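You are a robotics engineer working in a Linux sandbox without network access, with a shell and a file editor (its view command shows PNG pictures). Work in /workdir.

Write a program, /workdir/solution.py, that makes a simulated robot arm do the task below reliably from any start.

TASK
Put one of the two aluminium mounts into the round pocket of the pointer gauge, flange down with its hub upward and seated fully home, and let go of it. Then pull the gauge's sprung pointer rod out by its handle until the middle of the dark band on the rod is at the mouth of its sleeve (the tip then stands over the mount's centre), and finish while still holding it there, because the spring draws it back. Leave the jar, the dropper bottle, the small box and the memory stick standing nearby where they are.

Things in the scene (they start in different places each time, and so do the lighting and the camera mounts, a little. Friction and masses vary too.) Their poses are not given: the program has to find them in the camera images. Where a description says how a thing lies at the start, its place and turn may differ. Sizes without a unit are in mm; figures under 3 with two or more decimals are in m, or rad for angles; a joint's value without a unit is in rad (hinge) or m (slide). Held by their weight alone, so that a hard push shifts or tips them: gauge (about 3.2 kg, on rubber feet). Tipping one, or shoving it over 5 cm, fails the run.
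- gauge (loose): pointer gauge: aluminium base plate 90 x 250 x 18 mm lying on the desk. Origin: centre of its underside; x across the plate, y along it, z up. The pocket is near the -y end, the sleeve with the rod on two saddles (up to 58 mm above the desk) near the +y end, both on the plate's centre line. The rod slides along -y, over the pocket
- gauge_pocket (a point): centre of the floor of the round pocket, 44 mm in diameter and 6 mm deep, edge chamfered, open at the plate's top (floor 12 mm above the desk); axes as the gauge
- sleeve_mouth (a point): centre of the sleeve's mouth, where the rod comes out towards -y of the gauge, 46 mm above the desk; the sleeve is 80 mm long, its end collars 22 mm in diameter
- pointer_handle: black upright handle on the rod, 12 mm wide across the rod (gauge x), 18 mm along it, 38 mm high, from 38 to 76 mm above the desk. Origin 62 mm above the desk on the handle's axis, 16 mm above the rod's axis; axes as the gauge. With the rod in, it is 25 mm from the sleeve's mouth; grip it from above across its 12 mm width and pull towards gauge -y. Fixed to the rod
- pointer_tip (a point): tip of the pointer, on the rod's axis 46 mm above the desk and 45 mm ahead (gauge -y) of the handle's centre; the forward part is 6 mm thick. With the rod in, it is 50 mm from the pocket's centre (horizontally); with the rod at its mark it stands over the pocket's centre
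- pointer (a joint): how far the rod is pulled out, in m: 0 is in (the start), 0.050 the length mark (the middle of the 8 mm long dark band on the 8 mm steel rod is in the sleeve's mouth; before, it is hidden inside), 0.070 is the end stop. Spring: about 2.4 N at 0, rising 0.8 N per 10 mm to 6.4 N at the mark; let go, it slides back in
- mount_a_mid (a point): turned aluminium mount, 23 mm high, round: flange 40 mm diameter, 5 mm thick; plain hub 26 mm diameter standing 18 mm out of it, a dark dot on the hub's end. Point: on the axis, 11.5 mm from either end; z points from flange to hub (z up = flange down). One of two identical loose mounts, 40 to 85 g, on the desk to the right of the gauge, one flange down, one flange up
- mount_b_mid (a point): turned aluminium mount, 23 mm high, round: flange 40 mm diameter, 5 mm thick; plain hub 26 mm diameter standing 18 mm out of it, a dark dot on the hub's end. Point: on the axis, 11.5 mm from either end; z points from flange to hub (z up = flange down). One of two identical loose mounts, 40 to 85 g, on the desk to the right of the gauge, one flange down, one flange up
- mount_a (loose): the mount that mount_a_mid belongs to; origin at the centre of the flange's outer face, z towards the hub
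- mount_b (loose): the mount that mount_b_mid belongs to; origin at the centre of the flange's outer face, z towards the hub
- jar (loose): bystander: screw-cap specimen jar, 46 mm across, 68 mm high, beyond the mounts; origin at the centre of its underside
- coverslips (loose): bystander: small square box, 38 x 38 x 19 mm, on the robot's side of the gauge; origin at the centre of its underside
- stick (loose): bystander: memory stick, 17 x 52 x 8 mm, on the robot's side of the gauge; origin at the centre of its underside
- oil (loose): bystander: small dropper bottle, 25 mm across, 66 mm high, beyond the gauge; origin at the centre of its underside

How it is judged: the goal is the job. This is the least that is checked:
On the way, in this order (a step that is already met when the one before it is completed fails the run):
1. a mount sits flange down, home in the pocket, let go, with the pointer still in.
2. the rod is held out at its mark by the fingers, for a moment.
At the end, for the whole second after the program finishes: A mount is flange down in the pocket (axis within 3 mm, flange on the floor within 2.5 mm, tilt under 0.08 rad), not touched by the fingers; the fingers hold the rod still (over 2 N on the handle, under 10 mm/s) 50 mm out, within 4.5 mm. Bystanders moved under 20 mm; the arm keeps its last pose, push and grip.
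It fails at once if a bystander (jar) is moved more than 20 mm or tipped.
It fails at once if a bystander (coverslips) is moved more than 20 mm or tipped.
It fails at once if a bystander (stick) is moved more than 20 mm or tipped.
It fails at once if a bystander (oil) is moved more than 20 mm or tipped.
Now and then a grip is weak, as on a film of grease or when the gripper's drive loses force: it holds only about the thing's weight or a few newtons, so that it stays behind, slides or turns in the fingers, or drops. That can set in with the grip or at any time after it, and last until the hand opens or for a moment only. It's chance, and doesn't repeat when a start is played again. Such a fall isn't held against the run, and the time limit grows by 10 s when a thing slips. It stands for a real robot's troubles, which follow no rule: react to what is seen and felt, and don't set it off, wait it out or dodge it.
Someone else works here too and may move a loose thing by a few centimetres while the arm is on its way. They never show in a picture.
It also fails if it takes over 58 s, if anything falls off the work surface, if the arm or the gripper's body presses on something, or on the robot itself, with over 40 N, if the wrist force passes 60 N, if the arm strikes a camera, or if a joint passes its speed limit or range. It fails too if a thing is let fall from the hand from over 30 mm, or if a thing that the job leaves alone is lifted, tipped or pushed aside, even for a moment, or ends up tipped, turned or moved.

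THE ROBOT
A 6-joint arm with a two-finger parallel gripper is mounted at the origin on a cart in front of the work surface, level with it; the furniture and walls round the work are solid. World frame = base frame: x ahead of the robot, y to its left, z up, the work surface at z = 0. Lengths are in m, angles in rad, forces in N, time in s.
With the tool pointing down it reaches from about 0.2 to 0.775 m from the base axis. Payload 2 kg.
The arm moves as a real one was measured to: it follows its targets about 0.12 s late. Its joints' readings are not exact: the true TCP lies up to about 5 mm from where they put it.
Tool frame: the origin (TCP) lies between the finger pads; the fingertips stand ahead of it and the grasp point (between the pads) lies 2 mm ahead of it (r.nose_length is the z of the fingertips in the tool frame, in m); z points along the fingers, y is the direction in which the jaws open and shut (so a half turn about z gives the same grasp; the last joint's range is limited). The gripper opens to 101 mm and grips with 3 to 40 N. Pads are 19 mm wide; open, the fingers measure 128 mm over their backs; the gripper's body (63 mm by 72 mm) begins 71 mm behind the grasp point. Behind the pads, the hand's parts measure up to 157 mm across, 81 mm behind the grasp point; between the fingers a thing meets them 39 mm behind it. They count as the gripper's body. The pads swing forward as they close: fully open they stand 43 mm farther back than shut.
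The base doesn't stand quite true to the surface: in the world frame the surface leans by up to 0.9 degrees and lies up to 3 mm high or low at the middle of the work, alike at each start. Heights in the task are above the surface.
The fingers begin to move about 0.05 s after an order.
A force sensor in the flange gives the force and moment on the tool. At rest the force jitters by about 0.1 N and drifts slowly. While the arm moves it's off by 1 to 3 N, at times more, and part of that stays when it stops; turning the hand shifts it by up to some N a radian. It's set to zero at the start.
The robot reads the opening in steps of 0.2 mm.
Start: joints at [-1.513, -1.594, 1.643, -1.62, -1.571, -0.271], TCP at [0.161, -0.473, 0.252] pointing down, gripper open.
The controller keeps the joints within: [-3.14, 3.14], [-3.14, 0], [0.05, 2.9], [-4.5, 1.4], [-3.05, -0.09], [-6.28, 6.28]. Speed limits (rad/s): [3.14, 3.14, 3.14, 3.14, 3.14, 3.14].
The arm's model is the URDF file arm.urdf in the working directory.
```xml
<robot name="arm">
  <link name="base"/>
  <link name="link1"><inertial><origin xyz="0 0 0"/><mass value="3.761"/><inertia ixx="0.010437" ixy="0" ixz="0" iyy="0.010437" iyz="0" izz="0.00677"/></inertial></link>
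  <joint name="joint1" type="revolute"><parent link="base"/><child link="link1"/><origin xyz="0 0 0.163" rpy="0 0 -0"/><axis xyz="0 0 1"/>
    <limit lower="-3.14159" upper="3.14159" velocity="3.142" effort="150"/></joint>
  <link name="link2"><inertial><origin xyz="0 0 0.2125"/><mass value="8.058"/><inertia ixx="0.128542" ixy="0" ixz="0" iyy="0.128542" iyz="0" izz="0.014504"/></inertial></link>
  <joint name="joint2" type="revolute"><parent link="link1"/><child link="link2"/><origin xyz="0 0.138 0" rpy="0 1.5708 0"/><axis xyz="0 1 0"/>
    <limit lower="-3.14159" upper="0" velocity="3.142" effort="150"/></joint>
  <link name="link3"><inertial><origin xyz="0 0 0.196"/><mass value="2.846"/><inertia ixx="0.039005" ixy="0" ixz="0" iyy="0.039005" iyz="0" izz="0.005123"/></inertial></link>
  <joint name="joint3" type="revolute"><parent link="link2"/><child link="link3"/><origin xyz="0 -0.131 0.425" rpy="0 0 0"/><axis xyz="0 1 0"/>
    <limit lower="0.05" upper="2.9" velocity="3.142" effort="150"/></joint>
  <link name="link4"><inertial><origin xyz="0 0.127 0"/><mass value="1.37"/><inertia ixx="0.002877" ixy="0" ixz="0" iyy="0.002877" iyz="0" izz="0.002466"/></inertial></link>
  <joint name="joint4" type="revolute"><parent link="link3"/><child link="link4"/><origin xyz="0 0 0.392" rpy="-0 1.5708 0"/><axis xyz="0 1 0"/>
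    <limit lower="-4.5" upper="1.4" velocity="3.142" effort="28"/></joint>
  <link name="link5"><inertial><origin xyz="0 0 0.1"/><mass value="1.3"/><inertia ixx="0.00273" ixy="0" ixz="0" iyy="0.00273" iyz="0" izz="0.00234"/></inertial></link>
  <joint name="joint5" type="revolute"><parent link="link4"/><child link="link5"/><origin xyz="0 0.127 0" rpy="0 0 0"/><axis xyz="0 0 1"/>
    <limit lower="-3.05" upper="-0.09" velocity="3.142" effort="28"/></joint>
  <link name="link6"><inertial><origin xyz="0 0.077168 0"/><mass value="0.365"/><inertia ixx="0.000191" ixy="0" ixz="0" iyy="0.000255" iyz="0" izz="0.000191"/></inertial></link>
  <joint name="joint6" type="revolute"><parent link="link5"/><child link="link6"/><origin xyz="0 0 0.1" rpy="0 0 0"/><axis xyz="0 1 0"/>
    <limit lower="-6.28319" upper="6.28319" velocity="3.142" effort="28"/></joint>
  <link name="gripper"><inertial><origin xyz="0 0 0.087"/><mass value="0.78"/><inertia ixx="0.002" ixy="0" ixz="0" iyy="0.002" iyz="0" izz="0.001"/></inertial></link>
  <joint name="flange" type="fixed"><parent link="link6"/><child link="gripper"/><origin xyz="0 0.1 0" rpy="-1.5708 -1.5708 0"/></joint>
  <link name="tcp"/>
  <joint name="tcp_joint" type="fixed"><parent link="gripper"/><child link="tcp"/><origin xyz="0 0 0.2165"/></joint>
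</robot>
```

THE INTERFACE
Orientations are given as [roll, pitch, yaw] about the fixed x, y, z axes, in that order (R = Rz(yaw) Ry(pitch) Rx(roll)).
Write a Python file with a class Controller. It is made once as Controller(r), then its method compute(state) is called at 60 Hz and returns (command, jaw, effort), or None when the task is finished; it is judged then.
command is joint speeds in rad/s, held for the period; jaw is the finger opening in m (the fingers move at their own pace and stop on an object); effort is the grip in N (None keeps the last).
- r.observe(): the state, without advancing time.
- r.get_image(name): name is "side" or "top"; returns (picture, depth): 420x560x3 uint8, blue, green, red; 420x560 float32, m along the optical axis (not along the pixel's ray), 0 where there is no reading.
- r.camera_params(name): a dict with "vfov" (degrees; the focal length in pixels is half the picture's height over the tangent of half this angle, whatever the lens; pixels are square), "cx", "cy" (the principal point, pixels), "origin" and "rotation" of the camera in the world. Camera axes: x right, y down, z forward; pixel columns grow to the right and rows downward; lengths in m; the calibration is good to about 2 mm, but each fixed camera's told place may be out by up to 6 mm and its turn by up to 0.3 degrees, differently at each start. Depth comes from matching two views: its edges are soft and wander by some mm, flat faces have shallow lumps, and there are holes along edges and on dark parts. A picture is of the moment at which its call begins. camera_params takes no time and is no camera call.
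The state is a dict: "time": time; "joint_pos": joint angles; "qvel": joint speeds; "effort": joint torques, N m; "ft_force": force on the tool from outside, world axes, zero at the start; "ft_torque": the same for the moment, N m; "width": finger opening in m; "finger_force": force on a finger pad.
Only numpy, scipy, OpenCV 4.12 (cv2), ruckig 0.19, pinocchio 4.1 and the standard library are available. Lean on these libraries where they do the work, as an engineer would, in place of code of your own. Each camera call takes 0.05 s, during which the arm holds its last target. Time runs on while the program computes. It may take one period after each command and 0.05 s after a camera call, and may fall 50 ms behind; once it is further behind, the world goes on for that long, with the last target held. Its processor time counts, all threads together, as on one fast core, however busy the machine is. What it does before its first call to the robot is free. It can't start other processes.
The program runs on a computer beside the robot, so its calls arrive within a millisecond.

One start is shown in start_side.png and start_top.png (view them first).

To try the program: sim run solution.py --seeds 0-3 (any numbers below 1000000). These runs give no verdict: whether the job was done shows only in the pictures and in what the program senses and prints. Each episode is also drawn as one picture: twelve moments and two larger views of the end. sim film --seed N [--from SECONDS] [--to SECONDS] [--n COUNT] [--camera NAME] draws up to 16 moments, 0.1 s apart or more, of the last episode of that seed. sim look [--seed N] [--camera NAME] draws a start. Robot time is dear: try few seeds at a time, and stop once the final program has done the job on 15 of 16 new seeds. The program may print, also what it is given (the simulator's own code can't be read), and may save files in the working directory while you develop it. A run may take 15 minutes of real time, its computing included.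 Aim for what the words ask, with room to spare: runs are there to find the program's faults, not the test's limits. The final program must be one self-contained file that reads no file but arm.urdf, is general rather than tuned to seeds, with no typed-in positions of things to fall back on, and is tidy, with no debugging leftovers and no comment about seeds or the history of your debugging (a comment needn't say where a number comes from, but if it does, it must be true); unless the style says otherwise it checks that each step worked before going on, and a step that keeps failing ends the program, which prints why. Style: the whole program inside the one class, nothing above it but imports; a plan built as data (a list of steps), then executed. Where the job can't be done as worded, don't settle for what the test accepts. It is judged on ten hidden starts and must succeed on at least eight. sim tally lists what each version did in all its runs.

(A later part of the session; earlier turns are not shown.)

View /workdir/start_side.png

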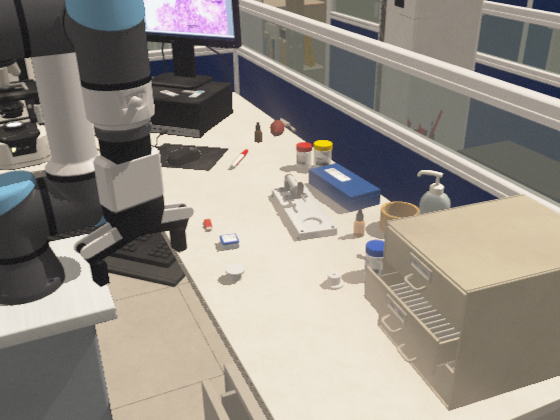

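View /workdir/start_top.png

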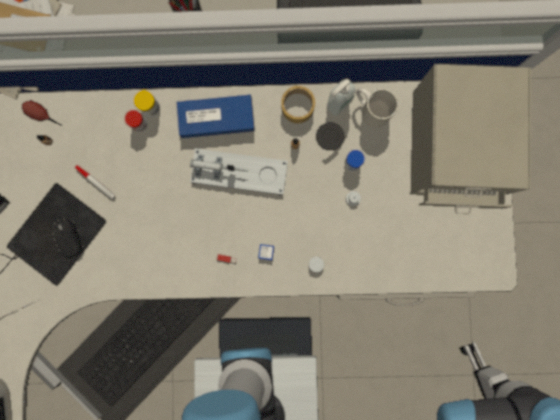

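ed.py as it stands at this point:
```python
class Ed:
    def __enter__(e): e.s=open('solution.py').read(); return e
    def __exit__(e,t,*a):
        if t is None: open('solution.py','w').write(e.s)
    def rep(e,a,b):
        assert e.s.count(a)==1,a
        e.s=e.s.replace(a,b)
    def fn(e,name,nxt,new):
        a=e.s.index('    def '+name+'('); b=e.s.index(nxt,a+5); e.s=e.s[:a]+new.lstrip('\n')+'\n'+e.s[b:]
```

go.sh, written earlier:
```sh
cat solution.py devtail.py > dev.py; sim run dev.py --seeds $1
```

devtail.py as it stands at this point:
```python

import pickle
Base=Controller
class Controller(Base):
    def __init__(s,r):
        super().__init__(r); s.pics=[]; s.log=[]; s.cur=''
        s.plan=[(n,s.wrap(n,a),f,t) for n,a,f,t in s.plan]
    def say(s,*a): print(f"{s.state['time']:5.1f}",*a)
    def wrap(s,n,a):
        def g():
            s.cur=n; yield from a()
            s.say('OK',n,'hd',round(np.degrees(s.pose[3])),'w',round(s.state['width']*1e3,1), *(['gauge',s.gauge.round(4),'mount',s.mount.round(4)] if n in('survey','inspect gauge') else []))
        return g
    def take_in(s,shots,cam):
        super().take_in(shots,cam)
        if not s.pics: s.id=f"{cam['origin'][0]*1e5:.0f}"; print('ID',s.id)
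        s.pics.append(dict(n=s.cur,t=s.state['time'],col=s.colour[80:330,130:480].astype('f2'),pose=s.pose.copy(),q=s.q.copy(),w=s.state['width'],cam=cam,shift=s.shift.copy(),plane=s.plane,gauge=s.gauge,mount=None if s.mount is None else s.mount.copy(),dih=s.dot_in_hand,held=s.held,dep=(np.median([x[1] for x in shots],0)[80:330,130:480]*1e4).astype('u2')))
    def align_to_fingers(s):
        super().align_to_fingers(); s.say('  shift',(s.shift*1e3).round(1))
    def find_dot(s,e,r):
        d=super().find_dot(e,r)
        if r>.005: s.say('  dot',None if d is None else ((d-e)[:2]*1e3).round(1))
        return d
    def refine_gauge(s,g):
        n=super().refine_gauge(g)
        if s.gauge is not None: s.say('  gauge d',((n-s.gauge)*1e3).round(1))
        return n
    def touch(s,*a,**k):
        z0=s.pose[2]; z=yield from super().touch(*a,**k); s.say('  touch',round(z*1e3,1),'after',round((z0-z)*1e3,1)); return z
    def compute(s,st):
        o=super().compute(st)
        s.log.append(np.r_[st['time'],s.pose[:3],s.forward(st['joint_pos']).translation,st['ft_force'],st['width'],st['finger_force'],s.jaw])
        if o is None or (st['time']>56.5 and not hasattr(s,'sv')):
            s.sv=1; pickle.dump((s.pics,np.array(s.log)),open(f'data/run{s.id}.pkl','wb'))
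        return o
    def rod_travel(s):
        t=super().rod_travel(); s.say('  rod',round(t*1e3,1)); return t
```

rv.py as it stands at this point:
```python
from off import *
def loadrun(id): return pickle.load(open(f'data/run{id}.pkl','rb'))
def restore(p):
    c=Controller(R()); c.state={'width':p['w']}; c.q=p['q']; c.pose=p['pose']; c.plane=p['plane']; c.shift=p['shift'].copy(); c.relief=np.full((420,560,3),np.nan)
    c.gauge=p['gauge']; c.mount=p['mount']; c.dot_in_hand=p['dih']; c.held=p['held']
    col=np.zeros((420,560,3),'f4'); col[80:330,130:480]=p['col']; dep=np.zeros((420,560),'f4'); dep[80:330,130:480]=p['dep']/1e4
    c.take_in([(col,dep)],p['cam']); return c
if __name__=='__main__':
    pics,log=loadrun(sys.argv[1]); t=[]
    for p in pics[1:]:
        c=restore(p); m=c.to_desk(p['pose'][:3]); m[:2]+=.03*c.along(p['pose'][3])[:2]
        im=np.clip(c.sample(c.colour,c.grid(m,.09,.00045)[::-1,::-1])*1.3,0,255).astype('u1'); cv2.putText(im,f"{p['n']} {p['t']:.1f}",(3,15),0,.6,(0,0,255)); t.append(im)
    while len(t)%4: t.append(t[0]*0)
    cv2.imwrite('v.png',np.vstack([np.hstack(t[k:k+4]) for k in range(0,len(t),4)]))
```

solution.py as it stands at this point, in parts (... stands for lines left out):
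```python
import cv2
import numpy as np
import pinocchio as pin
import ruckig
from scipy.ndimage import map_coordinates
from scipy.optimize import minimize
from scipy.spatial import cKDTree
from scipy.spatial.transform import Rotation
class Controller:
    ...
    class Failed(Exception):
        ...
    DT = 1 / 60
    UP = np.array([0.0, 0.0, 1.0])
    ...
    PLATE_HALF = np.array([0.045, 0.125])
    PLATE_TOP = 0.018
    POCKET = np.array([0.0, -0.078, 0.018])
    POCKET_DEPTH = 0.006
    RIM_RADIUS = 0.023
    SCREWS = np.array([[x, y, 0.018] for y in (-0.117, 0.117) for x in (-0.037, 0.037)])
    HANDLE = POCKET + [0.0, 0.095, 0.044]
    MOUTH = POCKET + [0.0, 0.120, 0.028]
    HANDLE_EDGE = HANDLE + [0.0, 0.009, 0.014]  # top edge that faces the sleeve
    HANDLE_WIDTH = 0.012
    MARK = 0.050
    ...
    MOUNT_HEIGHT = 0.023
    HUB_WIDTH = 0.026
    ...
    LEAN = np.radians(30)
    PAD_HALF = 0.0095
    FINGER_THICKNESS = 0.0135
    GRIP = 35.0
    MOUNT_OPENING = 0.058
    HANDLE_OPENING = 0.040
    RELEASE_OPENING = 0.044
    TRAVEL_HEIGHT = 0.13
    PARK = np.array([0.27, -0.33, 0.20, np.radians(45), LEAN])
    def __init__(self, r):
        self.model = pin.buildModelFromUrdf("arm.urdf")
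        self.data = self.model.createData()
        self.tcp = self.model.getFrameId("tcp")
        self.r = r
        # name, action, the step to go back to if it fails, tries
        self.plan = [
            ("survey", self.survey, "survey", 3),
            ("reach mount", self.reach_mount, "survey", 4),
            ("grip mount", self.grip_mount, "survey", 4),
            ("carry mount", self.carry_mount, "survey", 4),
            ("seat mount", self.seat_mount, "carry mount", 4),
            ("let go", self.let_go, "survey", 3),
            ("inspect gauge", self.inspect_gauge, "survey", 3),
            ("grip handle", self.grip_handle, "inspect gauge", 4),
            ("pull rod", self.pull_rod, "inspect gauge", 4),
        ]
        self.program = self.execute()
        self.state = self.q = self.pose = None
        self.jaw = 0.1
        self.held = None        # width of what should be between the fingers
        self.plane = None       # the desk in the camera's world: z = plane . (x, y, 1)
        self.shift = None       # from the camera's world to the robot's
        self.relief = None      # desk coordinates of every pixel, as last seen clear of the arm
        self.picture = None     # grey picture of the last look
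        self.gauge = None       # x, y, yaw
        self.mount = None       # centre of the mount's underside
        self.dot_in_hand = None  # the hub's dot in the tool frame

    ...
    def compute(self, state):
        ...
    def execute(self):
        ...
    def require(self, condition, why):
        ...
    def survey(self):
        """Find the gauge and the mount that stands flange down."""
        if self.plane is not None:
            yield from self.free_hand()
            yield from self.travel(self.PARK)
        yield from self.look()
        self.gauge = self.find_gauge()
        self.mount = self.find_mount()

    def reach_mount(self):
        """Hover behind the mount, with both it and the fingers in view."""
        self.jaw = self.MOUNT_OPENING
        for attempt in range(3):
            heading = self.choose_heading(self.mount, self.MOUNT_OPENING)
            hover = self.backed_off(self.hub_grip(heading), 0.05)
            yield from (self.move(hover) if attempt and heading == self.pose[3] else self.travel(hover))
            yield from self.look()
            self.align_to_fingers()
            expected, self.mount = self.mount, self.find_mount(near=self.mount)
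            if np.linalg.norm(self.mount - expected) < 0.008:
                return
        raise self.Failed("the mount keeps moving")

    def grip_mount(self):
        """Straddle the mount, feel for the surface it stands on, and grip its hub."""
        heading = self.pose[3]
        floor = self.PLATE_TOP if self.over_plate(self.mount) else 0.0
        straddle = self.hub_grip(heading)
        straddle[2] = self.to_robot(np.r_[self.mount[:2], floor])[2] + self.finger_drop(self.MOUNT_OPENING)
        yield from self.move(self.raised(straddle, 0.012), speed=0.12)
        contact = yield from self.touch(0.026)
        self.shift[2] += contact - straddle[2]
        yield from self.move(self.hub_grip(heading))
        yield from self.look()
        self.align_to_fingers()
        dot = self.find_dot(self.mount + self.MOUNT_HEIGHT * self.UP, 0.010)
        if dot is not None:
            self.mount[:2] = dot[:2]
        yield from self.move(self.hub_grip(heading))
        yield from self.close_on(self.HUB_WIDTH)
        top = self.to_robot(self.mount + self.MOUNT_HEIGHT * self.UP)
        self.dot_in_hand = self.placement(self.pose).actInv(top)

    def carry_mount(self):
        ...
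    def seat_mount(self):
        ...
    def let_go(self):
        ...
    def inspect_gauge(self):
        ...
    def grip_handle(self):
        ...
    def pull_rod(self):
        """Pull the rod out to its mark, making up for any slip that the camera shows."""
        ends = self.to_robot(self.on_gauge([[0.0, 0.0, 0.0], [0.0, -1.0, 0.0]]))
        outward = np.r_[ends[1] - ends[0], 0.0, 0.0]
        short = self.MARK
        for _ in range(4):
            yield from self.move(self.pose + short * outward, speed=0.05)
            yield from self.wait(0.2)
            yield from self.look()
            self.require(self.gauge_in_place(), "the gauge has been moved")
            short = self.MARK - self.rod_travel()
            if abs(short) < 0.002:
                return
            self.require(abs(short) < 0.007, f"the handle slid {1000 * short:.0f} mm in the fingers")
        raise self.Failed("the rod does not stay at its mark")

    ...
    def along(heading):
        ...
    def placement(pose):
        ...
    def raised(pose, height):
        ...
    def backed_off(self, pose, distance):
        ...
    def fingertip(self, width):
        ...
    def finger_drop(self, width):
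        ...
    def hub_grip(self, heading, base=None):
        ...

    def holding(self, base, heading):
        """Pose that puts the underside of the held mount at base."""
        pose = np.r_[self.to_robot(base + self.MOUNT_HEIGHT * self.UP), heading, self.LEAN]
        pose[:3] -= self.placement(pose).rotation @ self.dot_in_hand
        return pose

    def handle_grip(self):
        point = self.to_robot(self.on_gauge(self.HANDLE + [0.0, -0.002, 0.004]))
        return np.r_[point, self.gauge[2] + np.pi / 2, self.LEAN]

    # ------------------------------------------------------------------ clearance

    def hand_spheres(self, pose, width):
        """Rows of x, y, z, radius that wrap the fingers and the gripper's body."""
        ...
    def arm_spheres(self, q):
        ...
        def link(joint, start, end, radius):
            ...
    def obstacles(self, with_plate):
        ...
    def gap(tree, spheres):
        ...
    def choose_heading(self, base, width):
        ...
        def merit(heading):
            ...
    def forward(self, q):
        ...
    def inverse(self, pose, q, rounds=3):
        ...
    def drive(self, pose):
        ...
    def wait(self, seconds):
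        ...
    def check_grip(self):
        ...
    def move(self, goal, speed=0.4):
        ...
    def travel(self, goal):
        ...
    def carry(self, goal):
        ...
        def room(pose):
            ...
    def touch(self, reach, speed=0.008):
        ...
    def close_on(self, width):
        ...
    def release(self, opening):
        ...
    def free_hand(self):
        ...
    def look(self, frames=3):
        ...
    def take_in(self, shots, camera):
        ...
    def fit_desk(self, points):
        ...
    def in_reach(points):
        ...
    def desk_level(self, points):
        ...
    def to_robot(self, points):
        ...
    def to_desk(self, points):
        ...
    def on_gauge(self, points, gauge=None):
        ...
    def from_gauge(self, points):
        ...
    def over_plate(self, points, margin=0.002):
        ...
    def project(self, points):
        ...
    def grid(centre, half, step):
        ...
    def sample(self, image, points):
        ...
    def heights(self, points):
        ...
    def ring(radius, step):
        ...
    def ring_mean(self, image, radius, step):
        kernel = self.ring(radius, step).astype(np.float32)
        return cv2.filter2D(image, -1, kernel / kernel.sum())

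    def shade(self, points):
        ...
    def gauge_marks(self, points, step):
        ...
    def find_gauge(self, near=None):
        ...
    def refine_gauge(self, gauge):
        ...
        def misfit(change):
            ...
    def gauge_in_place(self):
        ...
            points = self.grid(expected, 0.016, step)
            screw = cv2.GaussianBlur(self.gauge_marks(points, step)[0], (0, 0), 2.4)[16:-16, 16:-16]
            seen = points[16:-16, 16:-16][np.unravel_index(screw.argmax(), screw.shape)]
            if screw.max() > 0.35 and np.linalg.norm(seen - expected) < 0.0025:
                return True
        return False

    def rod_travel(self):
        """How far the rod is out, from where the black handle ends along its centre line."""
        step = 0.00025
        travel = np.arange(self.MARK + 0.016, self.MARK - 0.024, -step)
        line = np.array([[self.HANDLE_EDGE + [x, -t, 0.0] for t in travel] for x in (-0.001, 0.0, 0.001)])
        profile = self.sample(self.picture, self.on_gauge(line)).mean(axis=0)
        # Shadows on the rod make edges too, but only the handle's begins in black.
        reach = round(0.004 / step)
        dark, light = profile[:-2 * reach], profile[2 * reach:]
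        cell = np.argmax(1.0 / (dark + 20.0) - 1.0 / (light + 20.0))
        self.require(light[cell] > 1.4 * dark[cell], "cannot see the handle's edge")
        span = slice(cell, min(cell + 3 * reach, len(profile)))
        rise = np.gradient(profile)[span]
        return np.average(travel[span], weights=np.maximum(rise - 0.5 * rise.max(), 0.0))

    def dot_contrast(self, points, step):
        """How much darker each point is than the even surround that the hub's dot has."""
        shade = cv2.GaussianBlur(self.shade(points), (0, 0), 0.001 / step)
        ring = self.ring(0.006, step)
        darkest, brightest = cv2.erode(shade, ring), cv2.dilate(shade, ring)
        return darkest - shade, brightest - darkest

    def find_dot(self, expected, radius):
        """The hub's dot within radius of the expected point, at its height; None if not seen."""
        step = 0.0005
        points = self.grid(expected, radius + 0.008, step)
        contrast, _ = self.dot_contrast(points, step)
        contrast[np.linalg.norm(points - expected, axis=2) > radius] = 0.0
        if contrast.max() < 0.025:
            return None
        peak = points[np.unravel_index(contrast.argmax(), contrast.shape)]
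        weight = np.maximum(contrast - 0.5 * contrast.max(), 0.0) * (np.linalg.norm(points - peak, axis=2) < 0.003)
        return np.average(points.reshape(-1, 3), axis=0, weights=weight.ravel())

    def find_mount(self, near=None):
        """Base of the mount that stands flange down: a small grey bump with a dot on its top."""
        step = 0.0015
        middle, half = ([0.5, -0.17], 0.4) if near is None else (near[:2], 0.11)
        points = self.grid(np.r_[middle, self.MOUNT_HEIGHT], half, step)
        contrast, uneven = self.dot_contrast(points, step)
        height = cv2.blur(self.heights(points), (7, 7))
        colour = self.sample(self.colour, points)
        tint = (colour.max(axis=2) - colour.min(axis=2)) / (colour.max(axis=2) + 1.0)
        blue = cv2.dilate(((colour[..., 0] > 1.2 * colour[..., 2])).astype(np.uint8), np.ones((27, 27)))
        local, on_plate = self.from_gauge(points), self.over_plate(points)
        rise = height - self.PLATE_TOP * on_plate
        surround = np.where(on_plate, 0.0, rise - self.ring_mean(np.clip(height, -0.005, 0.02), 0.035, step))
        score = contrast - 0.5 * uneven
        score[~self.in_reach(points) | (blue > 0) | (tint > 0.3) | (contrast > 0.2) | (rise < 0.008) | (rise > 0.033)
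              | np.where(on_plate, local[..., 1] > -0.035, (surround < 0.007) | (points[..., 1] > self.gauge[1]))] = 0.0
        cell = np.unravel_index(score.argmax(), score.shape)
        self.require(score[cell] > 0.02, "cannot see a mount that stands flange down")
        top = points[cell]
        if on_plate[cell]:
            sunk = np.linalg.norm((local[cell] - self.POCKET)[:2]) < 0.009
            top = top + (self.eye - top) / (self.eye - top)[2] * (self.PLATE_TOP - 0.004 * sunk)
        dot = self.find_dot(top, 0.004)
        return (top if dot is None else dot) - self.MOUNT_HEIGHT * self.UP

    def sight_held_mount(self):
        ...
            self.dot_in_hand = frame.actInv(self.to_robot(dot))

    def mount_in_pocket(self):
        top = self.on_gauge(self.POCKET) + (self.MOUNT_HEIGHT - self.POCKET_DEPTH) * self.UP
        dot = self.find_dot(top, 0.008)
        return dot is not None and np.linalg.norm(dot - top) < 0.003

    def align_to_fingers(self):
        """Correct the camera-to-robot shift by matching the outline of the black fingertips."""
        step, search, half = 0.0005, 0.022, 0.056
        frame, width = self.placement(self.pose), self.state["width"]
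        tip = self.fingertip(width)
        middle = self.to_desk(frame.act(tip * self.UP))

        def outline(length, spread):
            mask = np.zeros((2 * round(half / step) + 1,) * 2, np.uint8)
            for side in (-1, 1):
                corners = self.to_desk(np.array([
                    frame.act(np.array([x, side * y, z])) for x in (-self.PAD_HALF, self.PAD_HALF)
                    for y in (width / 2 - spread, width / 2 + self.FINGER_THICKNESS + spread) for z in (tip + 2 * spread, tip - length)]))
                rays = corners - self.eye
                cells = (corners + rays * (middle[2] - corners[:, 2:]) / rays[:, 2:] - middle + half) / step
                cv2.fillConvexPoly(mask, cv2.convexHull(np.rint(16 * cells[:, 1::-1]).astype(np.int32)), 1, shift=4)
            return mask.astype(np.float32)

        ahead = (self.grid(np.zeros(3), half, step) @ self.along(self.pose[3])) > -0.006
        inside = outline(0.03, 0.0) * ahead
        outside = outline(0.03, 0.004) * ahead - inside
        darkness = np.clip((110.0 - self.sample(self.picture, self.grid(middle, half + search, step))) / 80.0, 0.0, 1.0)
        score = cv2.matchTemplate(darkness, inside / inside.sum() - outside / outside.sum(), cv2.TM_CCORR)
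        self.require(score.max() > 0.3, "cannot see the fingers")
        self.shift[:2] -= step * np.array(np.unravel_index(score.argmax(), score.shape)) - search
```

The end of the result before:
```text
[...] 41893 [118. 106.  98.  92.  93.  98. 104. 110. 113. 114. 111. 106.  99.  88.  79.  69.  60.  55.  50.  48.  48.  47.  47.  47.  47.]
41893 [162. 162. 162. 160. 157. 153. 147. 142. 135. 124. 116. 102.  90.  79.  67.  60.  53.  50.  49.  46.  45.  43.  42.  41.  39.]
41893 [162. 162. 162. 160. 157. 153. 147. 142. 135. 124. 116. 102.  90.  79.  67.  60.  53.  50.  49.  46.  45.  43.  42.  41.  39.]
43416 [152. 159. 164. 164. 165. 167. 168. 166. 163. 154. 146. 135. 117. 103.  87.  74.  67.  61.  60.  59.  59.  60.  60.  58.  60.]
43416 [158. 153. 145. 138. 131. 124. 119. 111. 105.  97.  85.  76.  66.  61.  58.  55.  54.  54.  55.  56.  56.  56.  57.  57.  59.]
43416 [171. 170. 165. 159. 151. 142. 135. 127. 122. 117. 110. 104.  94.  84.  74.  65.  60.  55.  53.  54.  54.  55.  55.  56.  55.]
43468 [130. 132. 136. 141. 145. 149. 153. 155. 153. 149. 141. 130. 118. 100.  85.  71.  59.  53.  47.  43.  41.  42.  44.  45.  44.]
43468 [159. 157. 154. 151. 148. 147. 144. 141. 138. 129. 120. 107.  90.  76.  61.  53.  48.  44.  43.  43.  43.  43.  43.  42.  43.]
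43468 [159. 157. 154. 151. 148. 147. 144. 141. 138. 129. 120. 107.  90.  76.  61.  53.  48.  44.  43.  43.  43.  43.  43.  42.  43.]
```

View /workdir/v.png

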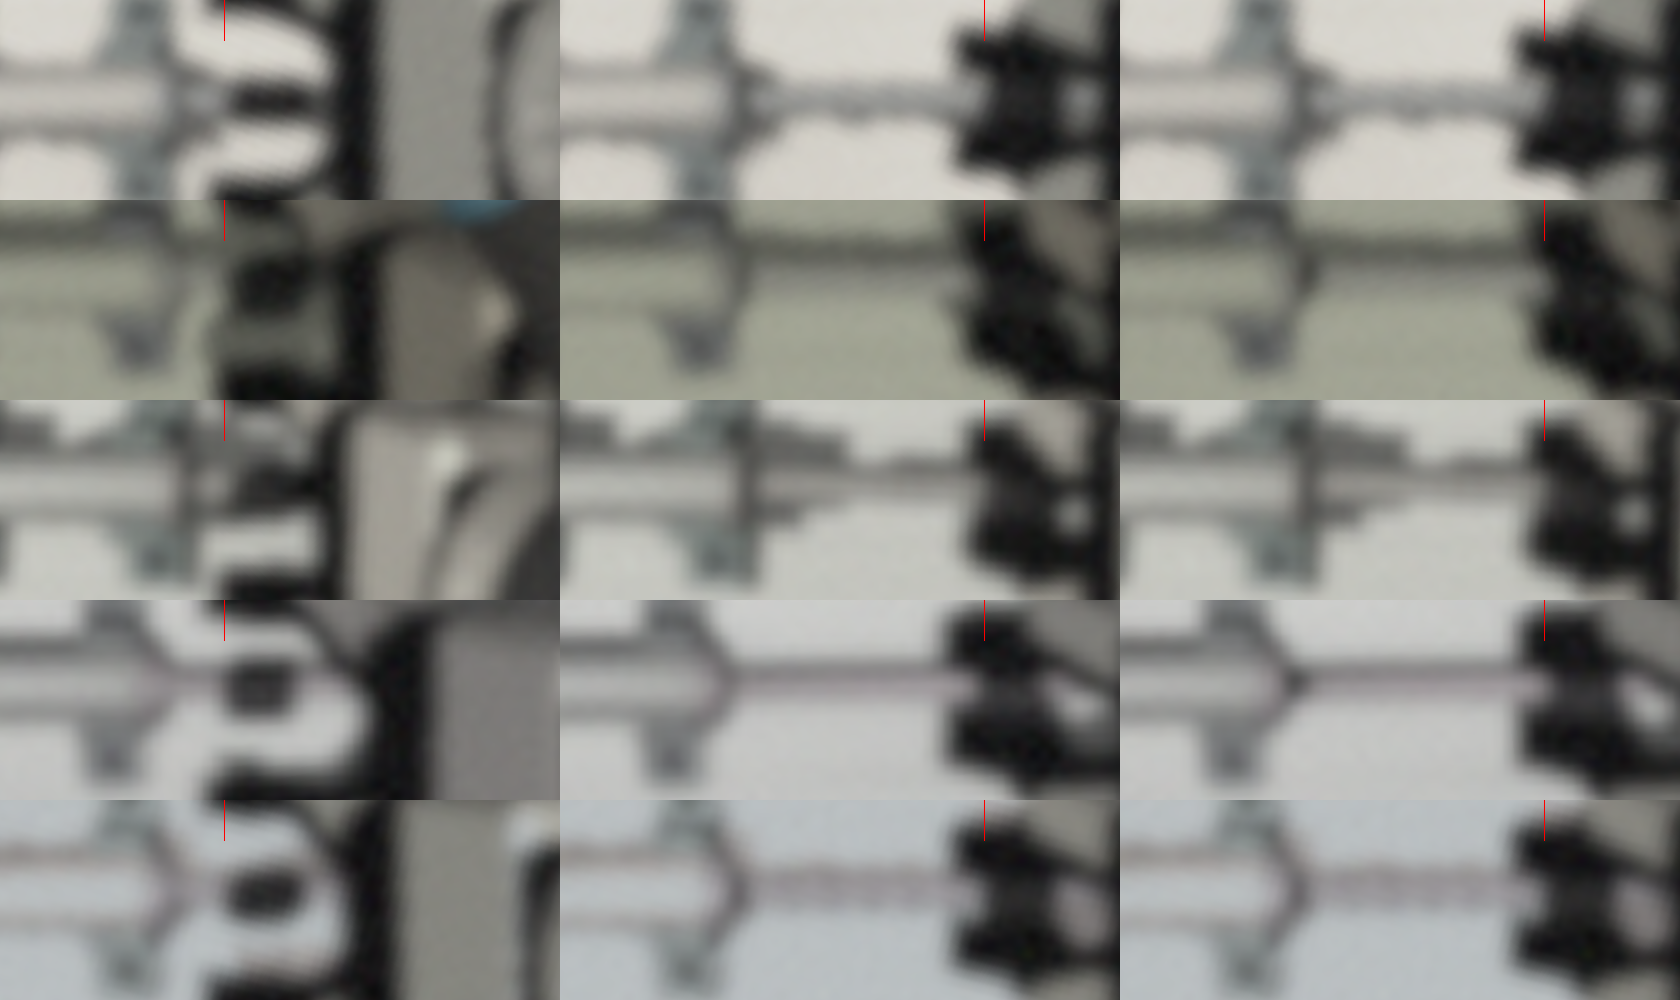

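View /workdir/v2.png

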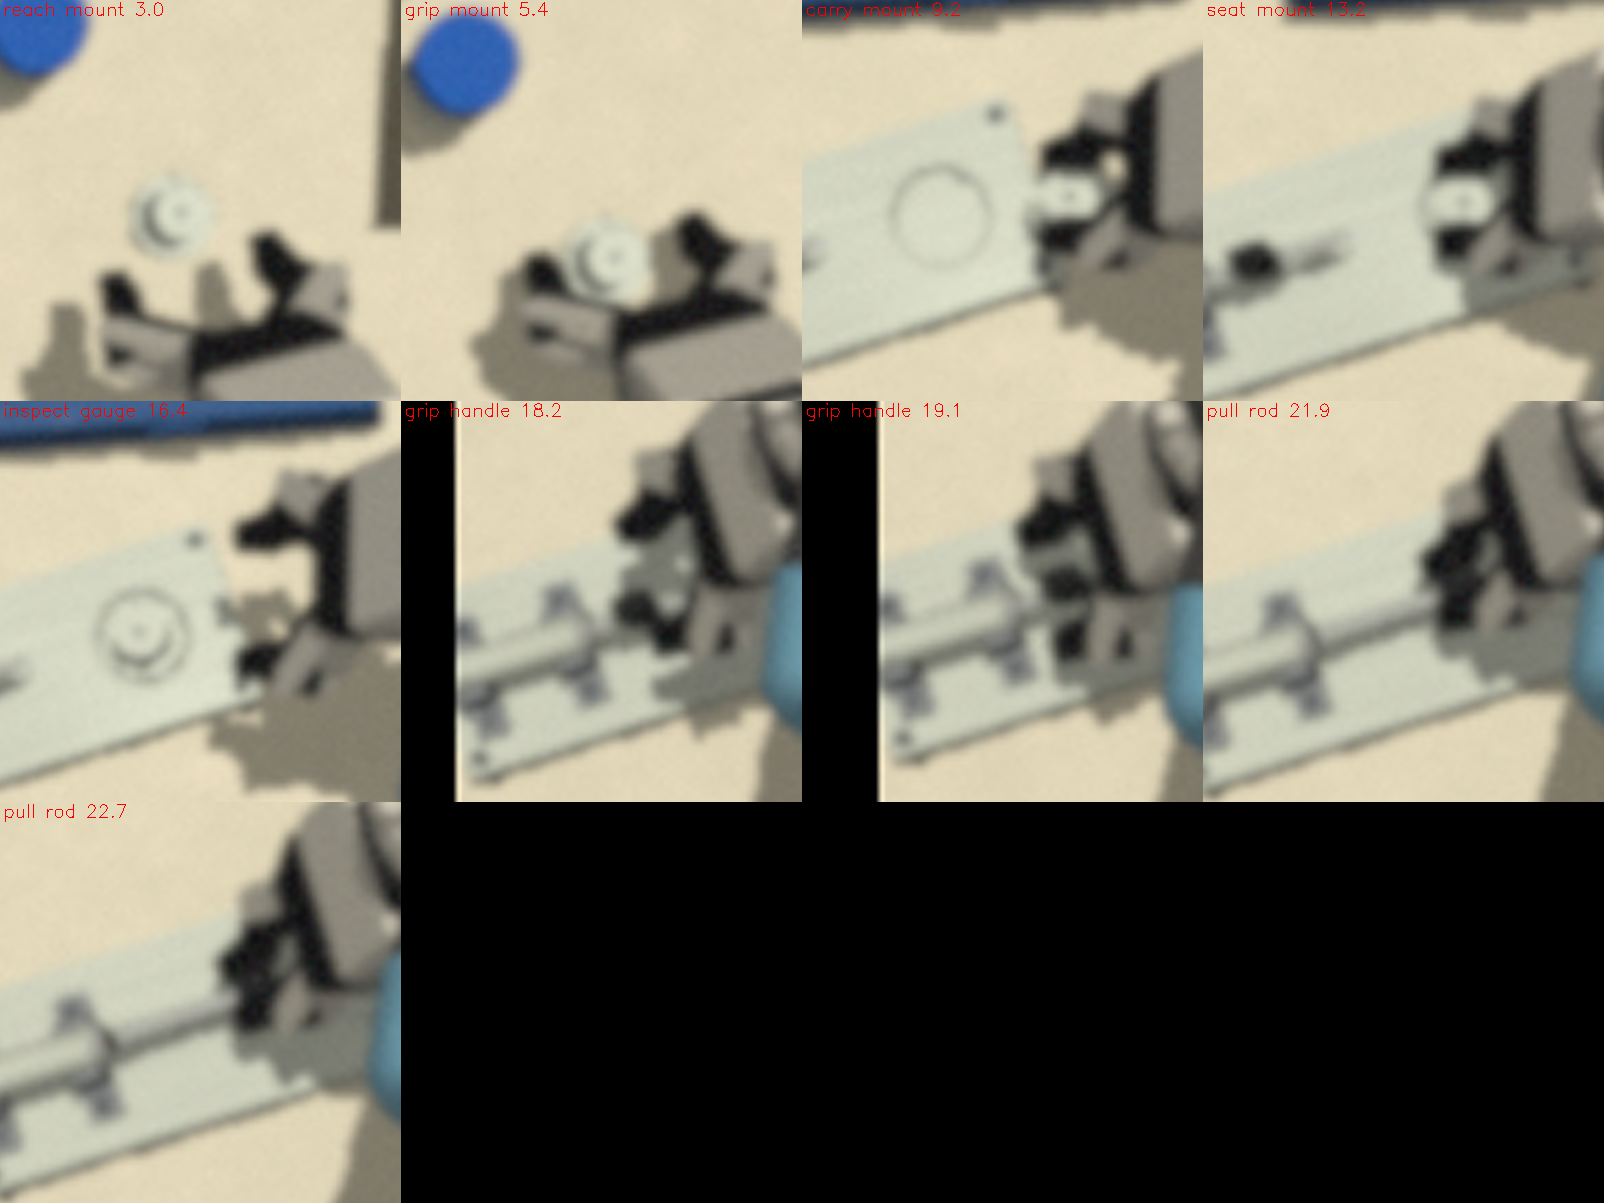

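```bash
cd /workdir; cat > tune.py <<'E'
from rv import *
import glob, rv, off
src=open('solution.py').read()
def variant(*reps):
    s=src
    for a,b in reps: assert a in s,a; s=s.replace(a,b)
    ns={}; exec(s,ns); rv.Controller=ns['Controller']; off.Controller=ns['Controller']
runs={f:pickle.load(open(f,'rb'))[0] for f in sorted(glob.glob('data/run*.pkl'))}
if __name__=='__main__':
  for rad in ('0.006','0.005','0.004'):
    variant(("self.ring(0.006, step)",f"self.ring({rad}, step)"),("contrast.max() < 0.025","contrast.max() < 0.002")); out=[]
    for f,ps in runs.items():
        for p in ps:
            if p['held']==.026:
                c=restore(p); c.align_to_fingers(); e=c.to_desk(c.placement(c.pose).act(c.dot_in_hand)); d,l=trace(c.find_dot,e,.007)
                out.append(f"{l['contrast'].max():.3f}"+('' if d is None else str(((d-e)[:2]*1e3).round(1))))
    print(rad,*out)
  for hi,w in((110,80),(80,50),(65,35),(55,25)):
    variant(("self.ring(0.006, step)","self.ring(0.004, step)"),("contrast.max() < 0.025","contrast.max() < 0.01"),("110.0 -",f"{hi} -"),("/ 80.0",f"/ {w}")); print(hi)
    for f,ps in runs.items():
        out=[]
        for p in ps[1:]:
            if p['n']=='inspect gauge': continue
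            c=restore(p); _,l=trace(c.align_to_fingers); o=f"({c.shift[0]*1e3:.1f},{c.shift[1]*1e3:.1f} s{l['score'].max():.2f})"
            if p['held']==.026: c.sight_held_mount(); o+=f"[{c.dot_in_hand[0]*1e3:.1f} y{c.dot_in_hand[1]*1e3:.1f}]"
            out.append(o)
        print('  ',*out)
E
python3 tune.py
```

```text
0.006 0.031[0.1 0.7] 0.046[-0.5 -0.2] 0.000 0.001 0.067[0.4 0.7] 0.109[-0.4  0.8] 0.051[2.8 1.6] 0.118[-1.2  1.4] 0.078[ 0.8 -0.6] 0.055[-0.6  0.5]
0.005 0.044[-0.6  0.6] 0.054[-1.2 -0.4] 0.040[ 0.4 -1. ] 0.019[ 1.1 -0.3] 0.066[0.2 0.7] 0.097[-0.6  0.9] 0.061[2.5 1.7] 0.118[-1.5  1.5] 0.079[ 0.4 -0.4] 0.058[-1.1  0.9]
0.004 0.048[-1.2  0.5] 0.052[-1.5 -0.4] 0.049[ 0.4 -1. ] 0.025[ 0.5 -0.3] 0.053[0.2 0.7] 0.076[-0.6  0.9] 0.052[2.4 1.8] 0.098[-1.6  1.5] 0.065[ 0.4 -0.4] 0.047[-1.2  0.9]
110
   (-2.5,-1.0 s0.59) (-1.0,-3.0 s0.63) (-1.5,-1.0 s0.68) (-4.0,-0.0 s0.59)[2.1 y-1.2] (-4.5,-0.0 s0.52)[2.0 y-1.4] (-4.5,-0.5 s0.51) (-4.0,-0.5 s0.47) (-5.0,-1.5 s0.49)
   (8.5,-10.0 s0.67) (8.0,-10.0 s0.68) (6.0,-7.0 s0.61)[0.9 y0.4] (6.5,-6.5 s0.65)[1.5 y0.5] (4.5,-6.0 s0.60) (6.0,-6.5 s0.57) (8.0,-9.5 s0.55) (7.5,-9.0 s0.55)
   (1.0,0.5 s0.63) (0.5,0.5 s0.63) (-0.5,1.0 s0.58)[2.4 y-0.2] (-0.5,2.0 s0.53)[2.8 y-1.0] (-1.5,3.0 s0.52) (-1.0,2.5 s0.52) (-0.5,1.0 s0.51)
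   (0.5,4.5 s0.61) (-0.0,5.0 s0.59) (-0.0,4.5 s0.59) (3.5,5.0 s0.62)[4.0 y1.2] (2.5,6.5 s0.56)[4.5 y-0.5] (2.5,6.5 s0.72) (2.0,7.5 s0.67) (2.0,5.5 s0.67) (2.0,5.5 s0.67)
   (10.5,-2.5 s0.71) (10.0,-1.0 s0.70) (9.0,-1.0 s0.60)[1.5 y0.6] (8.5,-0.0 s0.57)[1.8 y-0.4] (7.0,0.5 s0.60) (7.0,0.5 s0.60) (6.0,-0.5 s0.59)
80
   (-1.5,-0.5 s0.50) (-0.0,-1.5 s0.57) (-0.0,-0.5 s0.69) (-3.5,0.5 s0.53)[2.6 y-0.7] (-4.5,1.0 s0.43)[2.8 y-1.4] (-3.5,0.5 s0.40) (-2.0,0.5 s0.36) (-4.5,-0.5 s0.47)
   (9.5,-9.0 s0.61) (9.5,-9.5 s0.71) (6.5,-6.0 s0.62)[1.8 y0.9] (6.0,-5.5 s0.61)[2.3 y0.0] (4.0,-5.5 s0.60) (5.0,-5.5 s0.68) (6.5,-8.0 s0.61) (6.5,-7.5 s0.62)
   (1.5,1.5 s0.56) (1.0,2.0 s0.55) (-0.5,2.5 s0.51)[3.5 y-1.0] (0.5,2.5 s0.45)[3.7 y-0.4] (-0.5,3.0 s0.43) (-0.5,3.0 s0.42) (-0.0,2.0 s0.48)
   (1.0,6.0 s0.63) (-0.0,6.5 s0.59) (1.0,6.0 s0.52) (3.5,6.5 s0.55)[5.1 y0.4] (3.5,7.0 s0.48)[5.3 y0.1] (2.5,7.5 s0.70) (1.5,8.5 s0.61) (1.5,7.0 s0.67) (1.5,7.0 s0.67)
   (11.5,-1.5 s0.65) (10.5,-0.0 s0.64) (8.5,0.5 s0.52)[2.5 y-0.6] (8.5,1.0 s0.49)[2.5 y-0.9] (6.0,1.5 s0.53) (7.0,1.0 s0.51) (6.0,0.5 s0.57)
65
   (2.5,10.0 s0.45) (0.5,-1.0 s0.53) (0.5,-0.0 s0.64) (-4.0,1.5 s0.47)[3.4 y-1.2] (-3.0,1.5 s0.37)[3.2 y0.1] (-2.5,1.0 s0.35) (-1.5,1.0 s0.31) (-4.5,-0.0 s0.46)
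   (9.5,-8.0 s0.56) (9.5,-9.0 s0.65) (5.5,-5.0 s0.59)[2.6 y-0.1] (5.5,-5.0 s0.56)[2.8 y-0.5] (3.5,-5.0 s0.57) (4.5,-5.0 s0.66) (5.5,-7.5 s0.60) (5.5,-7.0 s0.60)
   (2.5,1.5 s0.52) (2.0,2.0 s0.51) (-0.0,3.0 s0.46)[4.1 y-0.8] (1.5,2.5 s0.40)[4.1 y0.5] (0.5,3.0 s0.37) (0.5,3.0 s0.35) (-0.0,2.5 s0.46)
   (1.0,7.0 s0.62) (2.0,13.0 s0.58) (3.5,19.0 s0.51) (3.0,7.5 s0.51)[5.6 y-0.5] (3.5,7.5 s0.44)[5.7 y-0.1] (2.0,8.0 s0.65) (1.0,9.0 s0.57) (1.5,7.5 s0.67) (1.5,7.0 s0.67)
   (12.0,-1.5 s0.61) (11.5,-0.5 s0.60) (9.5,0.5 s0.47)[2.9 y0.3] (9.5,1.0 s0.44)[2.9 y-0.1] (7.0,1.5 s0.48) (8.0,1.0 s0.46) (6.5,1.0 s0.56)
55
   (2.5,10.0 s0.43) (0.5,-0.0 s0.49) (0.5,1.0 s0.59) (-3.0,2.0 s0.42)[3.9 y-0.2] (-2.5,2.0 s0.32)[3.7 y0.6] (-2.5,1.5 s0.30) (-4.5,-0.5 s0.27) (-4.5,0.5 s0.45)
   (9.5,-7.5 s0.53) (9.5,-8.0 s0.61) (5.0,-4.5 s0.55)[3.1 y-0.6] (5.0,-4.5 s0.52)[3.2 y-1.0] (3.0,-5.0 s0.54) (4.0,-4.5 s0.61) (5.0,-7.0 s0.58) (5.0,-6.5 s0.58)
   (3.0,1.5 s0.49) (1.5,2.5 s0.47) (0.5,3.0 s0.42)[4.3 y-0.4] (1.0,3.0 s0.36)[4.2 y-0.2] (1.5,3.0 s0.32) (-0.5,3.5 s0.30) (-0.0,3.0 s0.45)
   (1.0,7.5 s0.60) (2.0,14.0 s0.57) (3.0,19.0 s0.51) (3.5,7.5 s0.47)[5.9 y-0.1] (4.0,7.5 s0.40)[5.9 y0.3] (1.5,8.5 s0.60) (1.0,9.0 s0.53) (1.0,8.0 s0.67) (1.0,7.5 s0.67)
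   (12.5,-1.5 s0.57) (12.0,-0.5 s0.56) (9.5,1.0 s0.43)[3.3 y0.0] (9.0,1.5 s0.41)[3.1 y-0.8] (6.0,2.0 s0.44) (9.0,1.0 s0.41) (6.5,1.5 s0.56)
```

```bash
cd /workdir; python3 - <<'E'
from ed import Ed
with Ed() as e:
    e.rep("def dot_contrast(self, points, step):","def dot_contrast(self, points, step, radius):")
    e.rep("self.ring(0.006, step)","self.ring(radius, step)")
    e.rep("contrast, _ = self.dot_contrast(points, step)","contrast, _ = self.dot_contrast(points, step, 0.0045)")
    e.rep("uneven = self.dot_contrast(points, step)","uneven = self.dot_contrast(points, step, 0.006)")
    e.rep("contrast.max() < 0.025","contrast.max() < 0.02")
    e.rep("def align_to_fingers(self):","def align_to_fingers(self, search=0.007):")
    e.rep("step, search, half = 0.0005, 0.022, 0.056","step, half = 0.0005, 0.056")
    e.rep("""            self.align_to_fingers()
            expected""","""            self.align_to_fingers(search=0.02)
            expected""")
    e.rep("[0.0, -0.002, 0.004]","[0.0, -0.009, 0.003]")
    e.rep('''    def handle_grip(self):
''','''    def handle_grip(self):
        """Pose with the pads on the handle, their tips short of the edge by which the rod is read."""
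''')
    e.rep('''        short = self.MARK
''','''        yield from self.look()
        zero = self.handle_edge(0.0)
        self.require(abs(zero) < 0.005, "the handle is not where it should be")
        short = self.MARK
''')
    e.rep("short = self.MARK - self.rod_travel()","short = self.MARK - (self.handle_edge(self.MARK) - zero)")
    e.rep('''    def rod_travel(self):
        """How far the rod is out, from where the black handle ends along its centre line."""''','''    def handle_edge(self, expected):
        """How far the rod seems to be out, from where the black handle ends along its centre line."""''')
    e.rep("np.arange(self.MARK + 0.016, self.MARK - 0.024, -step)","np.arange(expected + 0.014, expected - 0.02, -step)")
s=open('devtail.py').read()
s=s.replace("def rod_travel(s):","def handle_edge(s,e):").replace("super().rod_travel()","super().handle_edge(e)").replace("def align_to_fingers(s):","def align_to_fingers(s,**k):").replace("super().align_to_fingers()","super().align_to_fingers(**k)").replace("[80:330,130:480]","[80:330,90:480]")
open('devtail.py','w').write(s)
s=open('rv.py').read().replace("130:480]","480-p['col'].shape[1]:480]"); open('rv.py','w').write(s)
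E
cat > t2.py <<'E'
from tune import *
for f,ps in runs.items():
    o=[]
    for p in ps:
        if p['n']=='reach mount':
            c=restore(p); _,l=trace(c.align_to_fingers,search=.02); s=l['score'].copy(); m=s.max(); ij=np.unravel_index(s.argmax(),s.shape); cv2.circle(s,(int(ij[1]),int(ij[0])),12,0,-1); o.append((round(float(m),2),round(float(s.max()),2)))
    print(f,o)
E
python3 t2.py; sh go.sh 5-10
```

```text
data/run41893.pkl [(0.59, 0.49), (0.63, 0.54)]
data/run43251.pkl [(0.67, 0.54)]
data/run43276.pkl [(0.63, 0.56)]
data/run43416.pkl [(0.61, 0.5), (0.59, 0.51)]
data/run43468.pkl [(0.71, 0.56)]
seed 5: ran (25.26 s, 0.29 s of it while the program computed)
  peaks (forces smoothed over 0.04 s; joint_speed as a share of its limit): {'wrist_N': 8.24, 'joint_speed': 0.48}
  printed:
    ID 40926
      0.4 OK survey hd -71 w 100.1 gauge [ 0.4895  0.1036 -0.0719] mount [ 0.4459 -0.4052  0.    ]
      3.7   shift [ 2.5 -2.5  3.7]
      3.7 OK reach mount hd 75 w 58.0
      5.5   touch 16.6 after 6.8
      6.3   shift [2.  0.  8.9]
      6.3   dot [0.1 0.1]
      7.4 OK grip mount hd 75 w 23.4
     10.3   shift [ 3.  -0.5  8.9]
     10.3   gauge d [-1.   0.4 -5.7]
     10.3   dot [-0.   0.5]
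     10.3 OK carry mount hd 60 w 23.4
     13.2   touch 49.5 after 16.4
     14.1   shift [3.  0.  8.5]
     14.1   dot [-0.1  0.4]
     15.5   touch 43.5 after 7.5
     15.5 OK seat mount hd 60 w 23.4
     15.7 OK let go hd 60 w 43.0
     17.2   gauge d [ 1.1 -0.3  9.1]
     17.2   dot [-2.3 -0.3]
     17.2 OK inspect gauge hd 60 w 44.1 gauge [ 0.4896  0.1038 -0.0684] mount [ 0.4461 -0.4051 -0.    ]
     19.0   shift [1.  1.  8.5]
     20.0   shift [1.5 1.5 8.5]
     20.9 OK grip handle hd 86 w 10.8
     21.4   rod 1.7
     23.1   rod 48.7
     24.0   rod 52.3
     24.0 OK pull rod hd 86 w 10.8
    24.0 s: mount seated, rod held at its mark.
seed 6: ran (23.1 s, 0.3 s of it while the program computed)
  peaks (forces smoothed over 0.04 s; joint_speed as a share of its limit): {'wrist_N': 9.62, 'joint_speed': 0.4}
  printed:
    ID 41704
      0.4 OK survey hd -71 w 100.1 gauge [ 0.5455  0.1024 -0.1996] mount [ 0.5041 -0.1472  0.    ]
      3.6   shift [ 3.   2.5 -7.4]
      3.6 OK reach mount hd 60 w 58.0
      5.5   touch 15.4 after 7.7
      6.3   shift [ 3.   2.  -3.1]
      6.3   dot [-0.1  0.1]
      7.3 OK grip mount hd 60 w 23.4
      9.1   shift [ 3.5  3.  -3.1]
      9.1   gauge d [ 0.  -0.  -0.5]
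      9.1   dot [0.4 0.1]
      9.1 OK carry mount hd 60 w 23.4
     11.8   touch 49.5 after 15.1
     12.8   shift [ 3.5  3.  -2.2]
     12.8   dot [-0.5  0.2]
     14.2   touch 43.5 after 7.5
     14.2 OK seat mount hd 60 w 23.4
     14.4 OK let go hd 60 w 43.0
     15.9   gauge d [-0.5 -0.1 -4.1]
     15.9   dot [ 0.8 -0.9]
     15.9 OK inspect gauge hd 60 w 44.1 gauge [ 0.545   0.1024 -0.2043] mount [ 0.5041 -0.1471  0.    ]
     17.7   shift [ 2.   3.5 -2.2]
     18.6   shift [ 3.   4.  -2.2]
     19.6 OK grip handle hd 78 w 10.8
     20.1   rod 1.1
     21.8   rod 49.8
     21.8 OK pull rod hd 78 w 10.8
    21.8 s: mount seated, rod held at its mark.
seed 7: ran (23.29 s, 0.36 s of it while the program computed)
  peaks (forces smoothed over 0.04 s; joint_speed as a share of its limit): {'wrist_N': 15.65, 'joint_speed': 0.39}
  printed:
    ID 43381
      0.5 OK survey hd -71 w 100.1 gauge [ 0.5965  0.0632 -0.0298] mount [ 0.5551 -0.1845 -0.    ]
      3.7   shift [ 1.5 -2.   2.2]
      3.7 OK reach mount hd 60 w 58.0
      5.5   touch 15.5 after 7.1
      6.3   shift [ 0.  -1.   7.1]
      6.3   dot [ 0.1 -0.1]
      7.3 OK grip mount hd 60 w 23.4
      9.1   shift [ 1.  -1.   7.1]
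      9.1   gauge d [-0.5  0.2 -0.2]
      9.1   dot [1.2 0. ]
      9.1 OK carry mount hd 60 w 23.4
     12.0   touch 49.6 after 16.0
     13.0   shift [1.  0.  7.1]
     13.0   dot [-0.7  1.5]
     14.3   touch 43.6 after 7.5
     14.3 OK seat mount hd 60 w 23.4
     14.5 OK let go hd 60 w 43.0
     16.1   gauge d [0.9 0.1 3.6]
     16.1   dot [-1.3 -0.3]
     16.1 OK inspect gauge hd 60 w 44.1 gauge [ 0.5969  0.0634 -0.0264] mount [ 0.5554 -0.1843  0.    ]
     17.9   shift [0.  0.5 7.1]
     18.8   shift [0.5 0.5 7.1]
     19.8 OK grip handle hd 88 w 10.8
     20.2   rod 1.1
     22.0   rod 49.4
     22.0 OK pull rod hd 88 w 10.8
    22.0 s: mount seated, rod held at its mark.
seed 8: ran (29.52 s, 0.59 s of it while the program computed)
  peaks (forces smoothed over 0.04 s; joint_speed as a share of its limit): {'wrist_N': 7.76, 'joint_speed': 0.54}; upsets: ['mount_a was moved 16 mm at 6.4 s']
  printed:
    ID 40809
      0.4 OK survey hd -71 w 100.1 gauge [ 0.4763 -0.0208 -0.0982] mount [ 0.517  -0.5729  0.    ]
      3.0   shift [ 4.5 -2.  -0.4]
    3.0 s: 'reach mount' failed: cannot see a mount that stands flange down
      5.5   gauge d [-0.3 -0.1  2.7]
      5.5 OK survey hd 45 w 58.0 gauge [ 0.476  -0.0209 -0.0955] mount [ 0.499  -0.2942  0.    ]
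      7.8   shift [ 4.   1.5 -0.4]
      8.6   shift [ 4.   1.5 -0.4]
      8.6 OK reach mount hd 60 w 58.0
     10.4   touch 15.9 after 6.7
     11.2   shift [3.5 3.5 4.9]
     11.2   dot [-0.1  0. ]
     12.3 OK grip mount hd 60 w 23.4
     14.1   shift [3.5 3.  4.9]
     14.1   gauge d [-0.  -0.3 -0.1]
     14.1   dot [-0.5  0. ]
     14.1 OK carry mount hd 60 w 23.4
     17.5   touch 45.7 after 20.4
     18.5   shift [3.5 3.5 1.9]
     18.5   dot [-0.1  0.8]
     19.8   touch 40.2 after 7.0
     19.8 OK seat mount hd 60 w 24.9
     20.0 OK let go hd 60 w 42.6
     21.5   gauge d [ 0.5  1.  -1.3]
     21.5   dot [ 0.  -1.3]
     21.5 OK inspect gauge hd 60 w 44.1 gauge [ 0.4765 -0.0203 -0.0969] mount [ 0.5087 -0.2812  0.    ]
     23.3   shift [2.  4.5 1.9]
     24.3   shift [1.5 4.5 1.9]
     25.2 OK grip handle hd 84 w 11.0
     25.6   rod 1.1
     27.4   rod 48.6
     28.2   rod 51.2
     28.2 OK pull rod hd 84 w 11.0
    28.2 s: mount seated, rod held at its mark.
seed 9: ran (28.56 s, 0.49 s of it while the program computed)
  peaks (forces smoothed over 0.04 s; joint_speed as a share of its limit): {'wrist_N': 8.17, 'joint_speed': 0.41}; upsets: ['mount_a was moved 22 mm at 1.8 s']
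  printed:
    ID 40685
      0.4 OK survey hd -71 w 100.1 gauge [ 0.6045 -0.0579  0.1539] mount [ 0.5463 -0.3246 -0.    ]
      3.3   shift [-2.  -3.  -4.3]
    3.3 s: 'reach mount' failed: cannot see a mount that stands flange down
      5.8   gauge d [ 0.  0. -0.]
      5.8 OK survey hd 45 w 58.0 gauge [ 0.6045 -0.0579  0.1539] mount [ 0.5275 -0.3354  0.    ]
      8.1   shift [-2.5 -3.  -4.3]
      8.1 OK reach mount hd 45 w 58.0
      9.8   touch 16.3 after 6.6
     10.6   shift [-2.5 -3.   1.1]
     10.6   dot [ 0.1 -0.1]
     11.6 OK grip mount hd 45 w 23.4
     13.5   shift [-3.  -1.5  1.1]
     13.5   gauge d [-0.6  0.4 -8.1]
     13.5   dot [0.9 0.4]
     13.5 OK carry mount hd 60 w 23.4
     16.3   touch 50.1 after 15.7
     17.3   shift [-3.  -1.   1.4]
     17.3   dot None
     18.6   touch 44.0 after 7.6
     18.6 OK seat mount hd 60 w 23.4
     18.9 OK let go hd 60 w 43.0
     20.4   gauge d [ 0.5 -0.3  8.1]
     20.4   dot [-1.7 -0.2]
     20.4 OK inspect gauge hd 60 w 44.1 gauge [ 0.6044 -0.0578  0.1539] mount [ 0.5275 -0.3354  0.    ]
     22.3   shift [-8.   0.   1.4]
     23.3   shift [-7.   0.   1.4]
     24.3 OK grip handle hd 99 w 10.8
     24.7   rod 1.1
     26.4   rod 48.0
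     27.3   rod 51.9
     27.3 OK pull rod hd 99 w 10.8
    27.3 s: mount seated, rod held at its mark.
seed 10: ran (23.87 s, 0.4 s of it while the program computed)
  peaks (forces smoothed over 0.04 s; joint_speed as a share of its limit): {'wrist_N': 7.54, 'joint_speed': 0.44}
  printed:
    ID 42189
      0.4 OK survey hd -71 w 100.1 gauge [ 0.6301 -0.0193 -0.2479] mount [ 0.5154 -0.3298 -0.    ]
      3.5   shift [ 4.5 -6.  -6.4]
      3.5 OK reach mount hd 45 w 58.0
      5.0   touch 16.3 after 4.7
      5.8   shift [ 4.5 -4.5  0.9]
      5.8   dot [ 0. -0.]
      6.9 OK grip mount hd 45 w 23.4
      8.9   shift [ 3.5 -3.   0.9]
      8.9   gauge d [-0.4  0.5  1.8]
      8.9   dot [ 0.5 -0.9]
      8.9 OK carry mount hd 60 w 23.4
     11.9   touch 49.9 after 16.5
     12.9   shift [ 3.5 -2.5  0.4]
     12.9   dot [-0.1  0.3]
     14.2   touch 43.9 after 7.5
     14.2 OK seat mount hd 60 w 23.4
     14.4 OK let go hd 60 w 43.0
     16.0   gauge d [-0.2 -0.2 -4.4]
     16.0   dot [-0.  -0.2]
     16.0 OK inspect gauge hd 60 w 44.1 gauge [ 0.6296 -0.019  -0.2505] mount [ 0.5155 -0.3297  0.    ]
     17.7   shift [ 3.  -1.   0.4]
     18.7   shift [ 3.  -1.   0.4]
     19.5 OK grip handle hd 76 w 10.8
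     20.0   rod -1.0
     21.7   rod 46.1
     22.6   rod 49.1
     22.6 OK pull rod hd 76 w 10.8
    22.6 s: mount seated, rod held at its mark.
seed 5 drawn, picture: /workdir/pics/film_19_5.png
seed 6 drawn, picture: /workdir/pics/film_19_6.png
seed 7 drawn, picture: /workdir/pics/film_19_7.png
seed 8 drawn, picture: /workdir/pics/film_19_8.png
seed 9 drawn, picture: /workdir/pics/film_19_9.png
seed 10 drawn, picture: /workdir/pics/film_19_10.png
6 run
```

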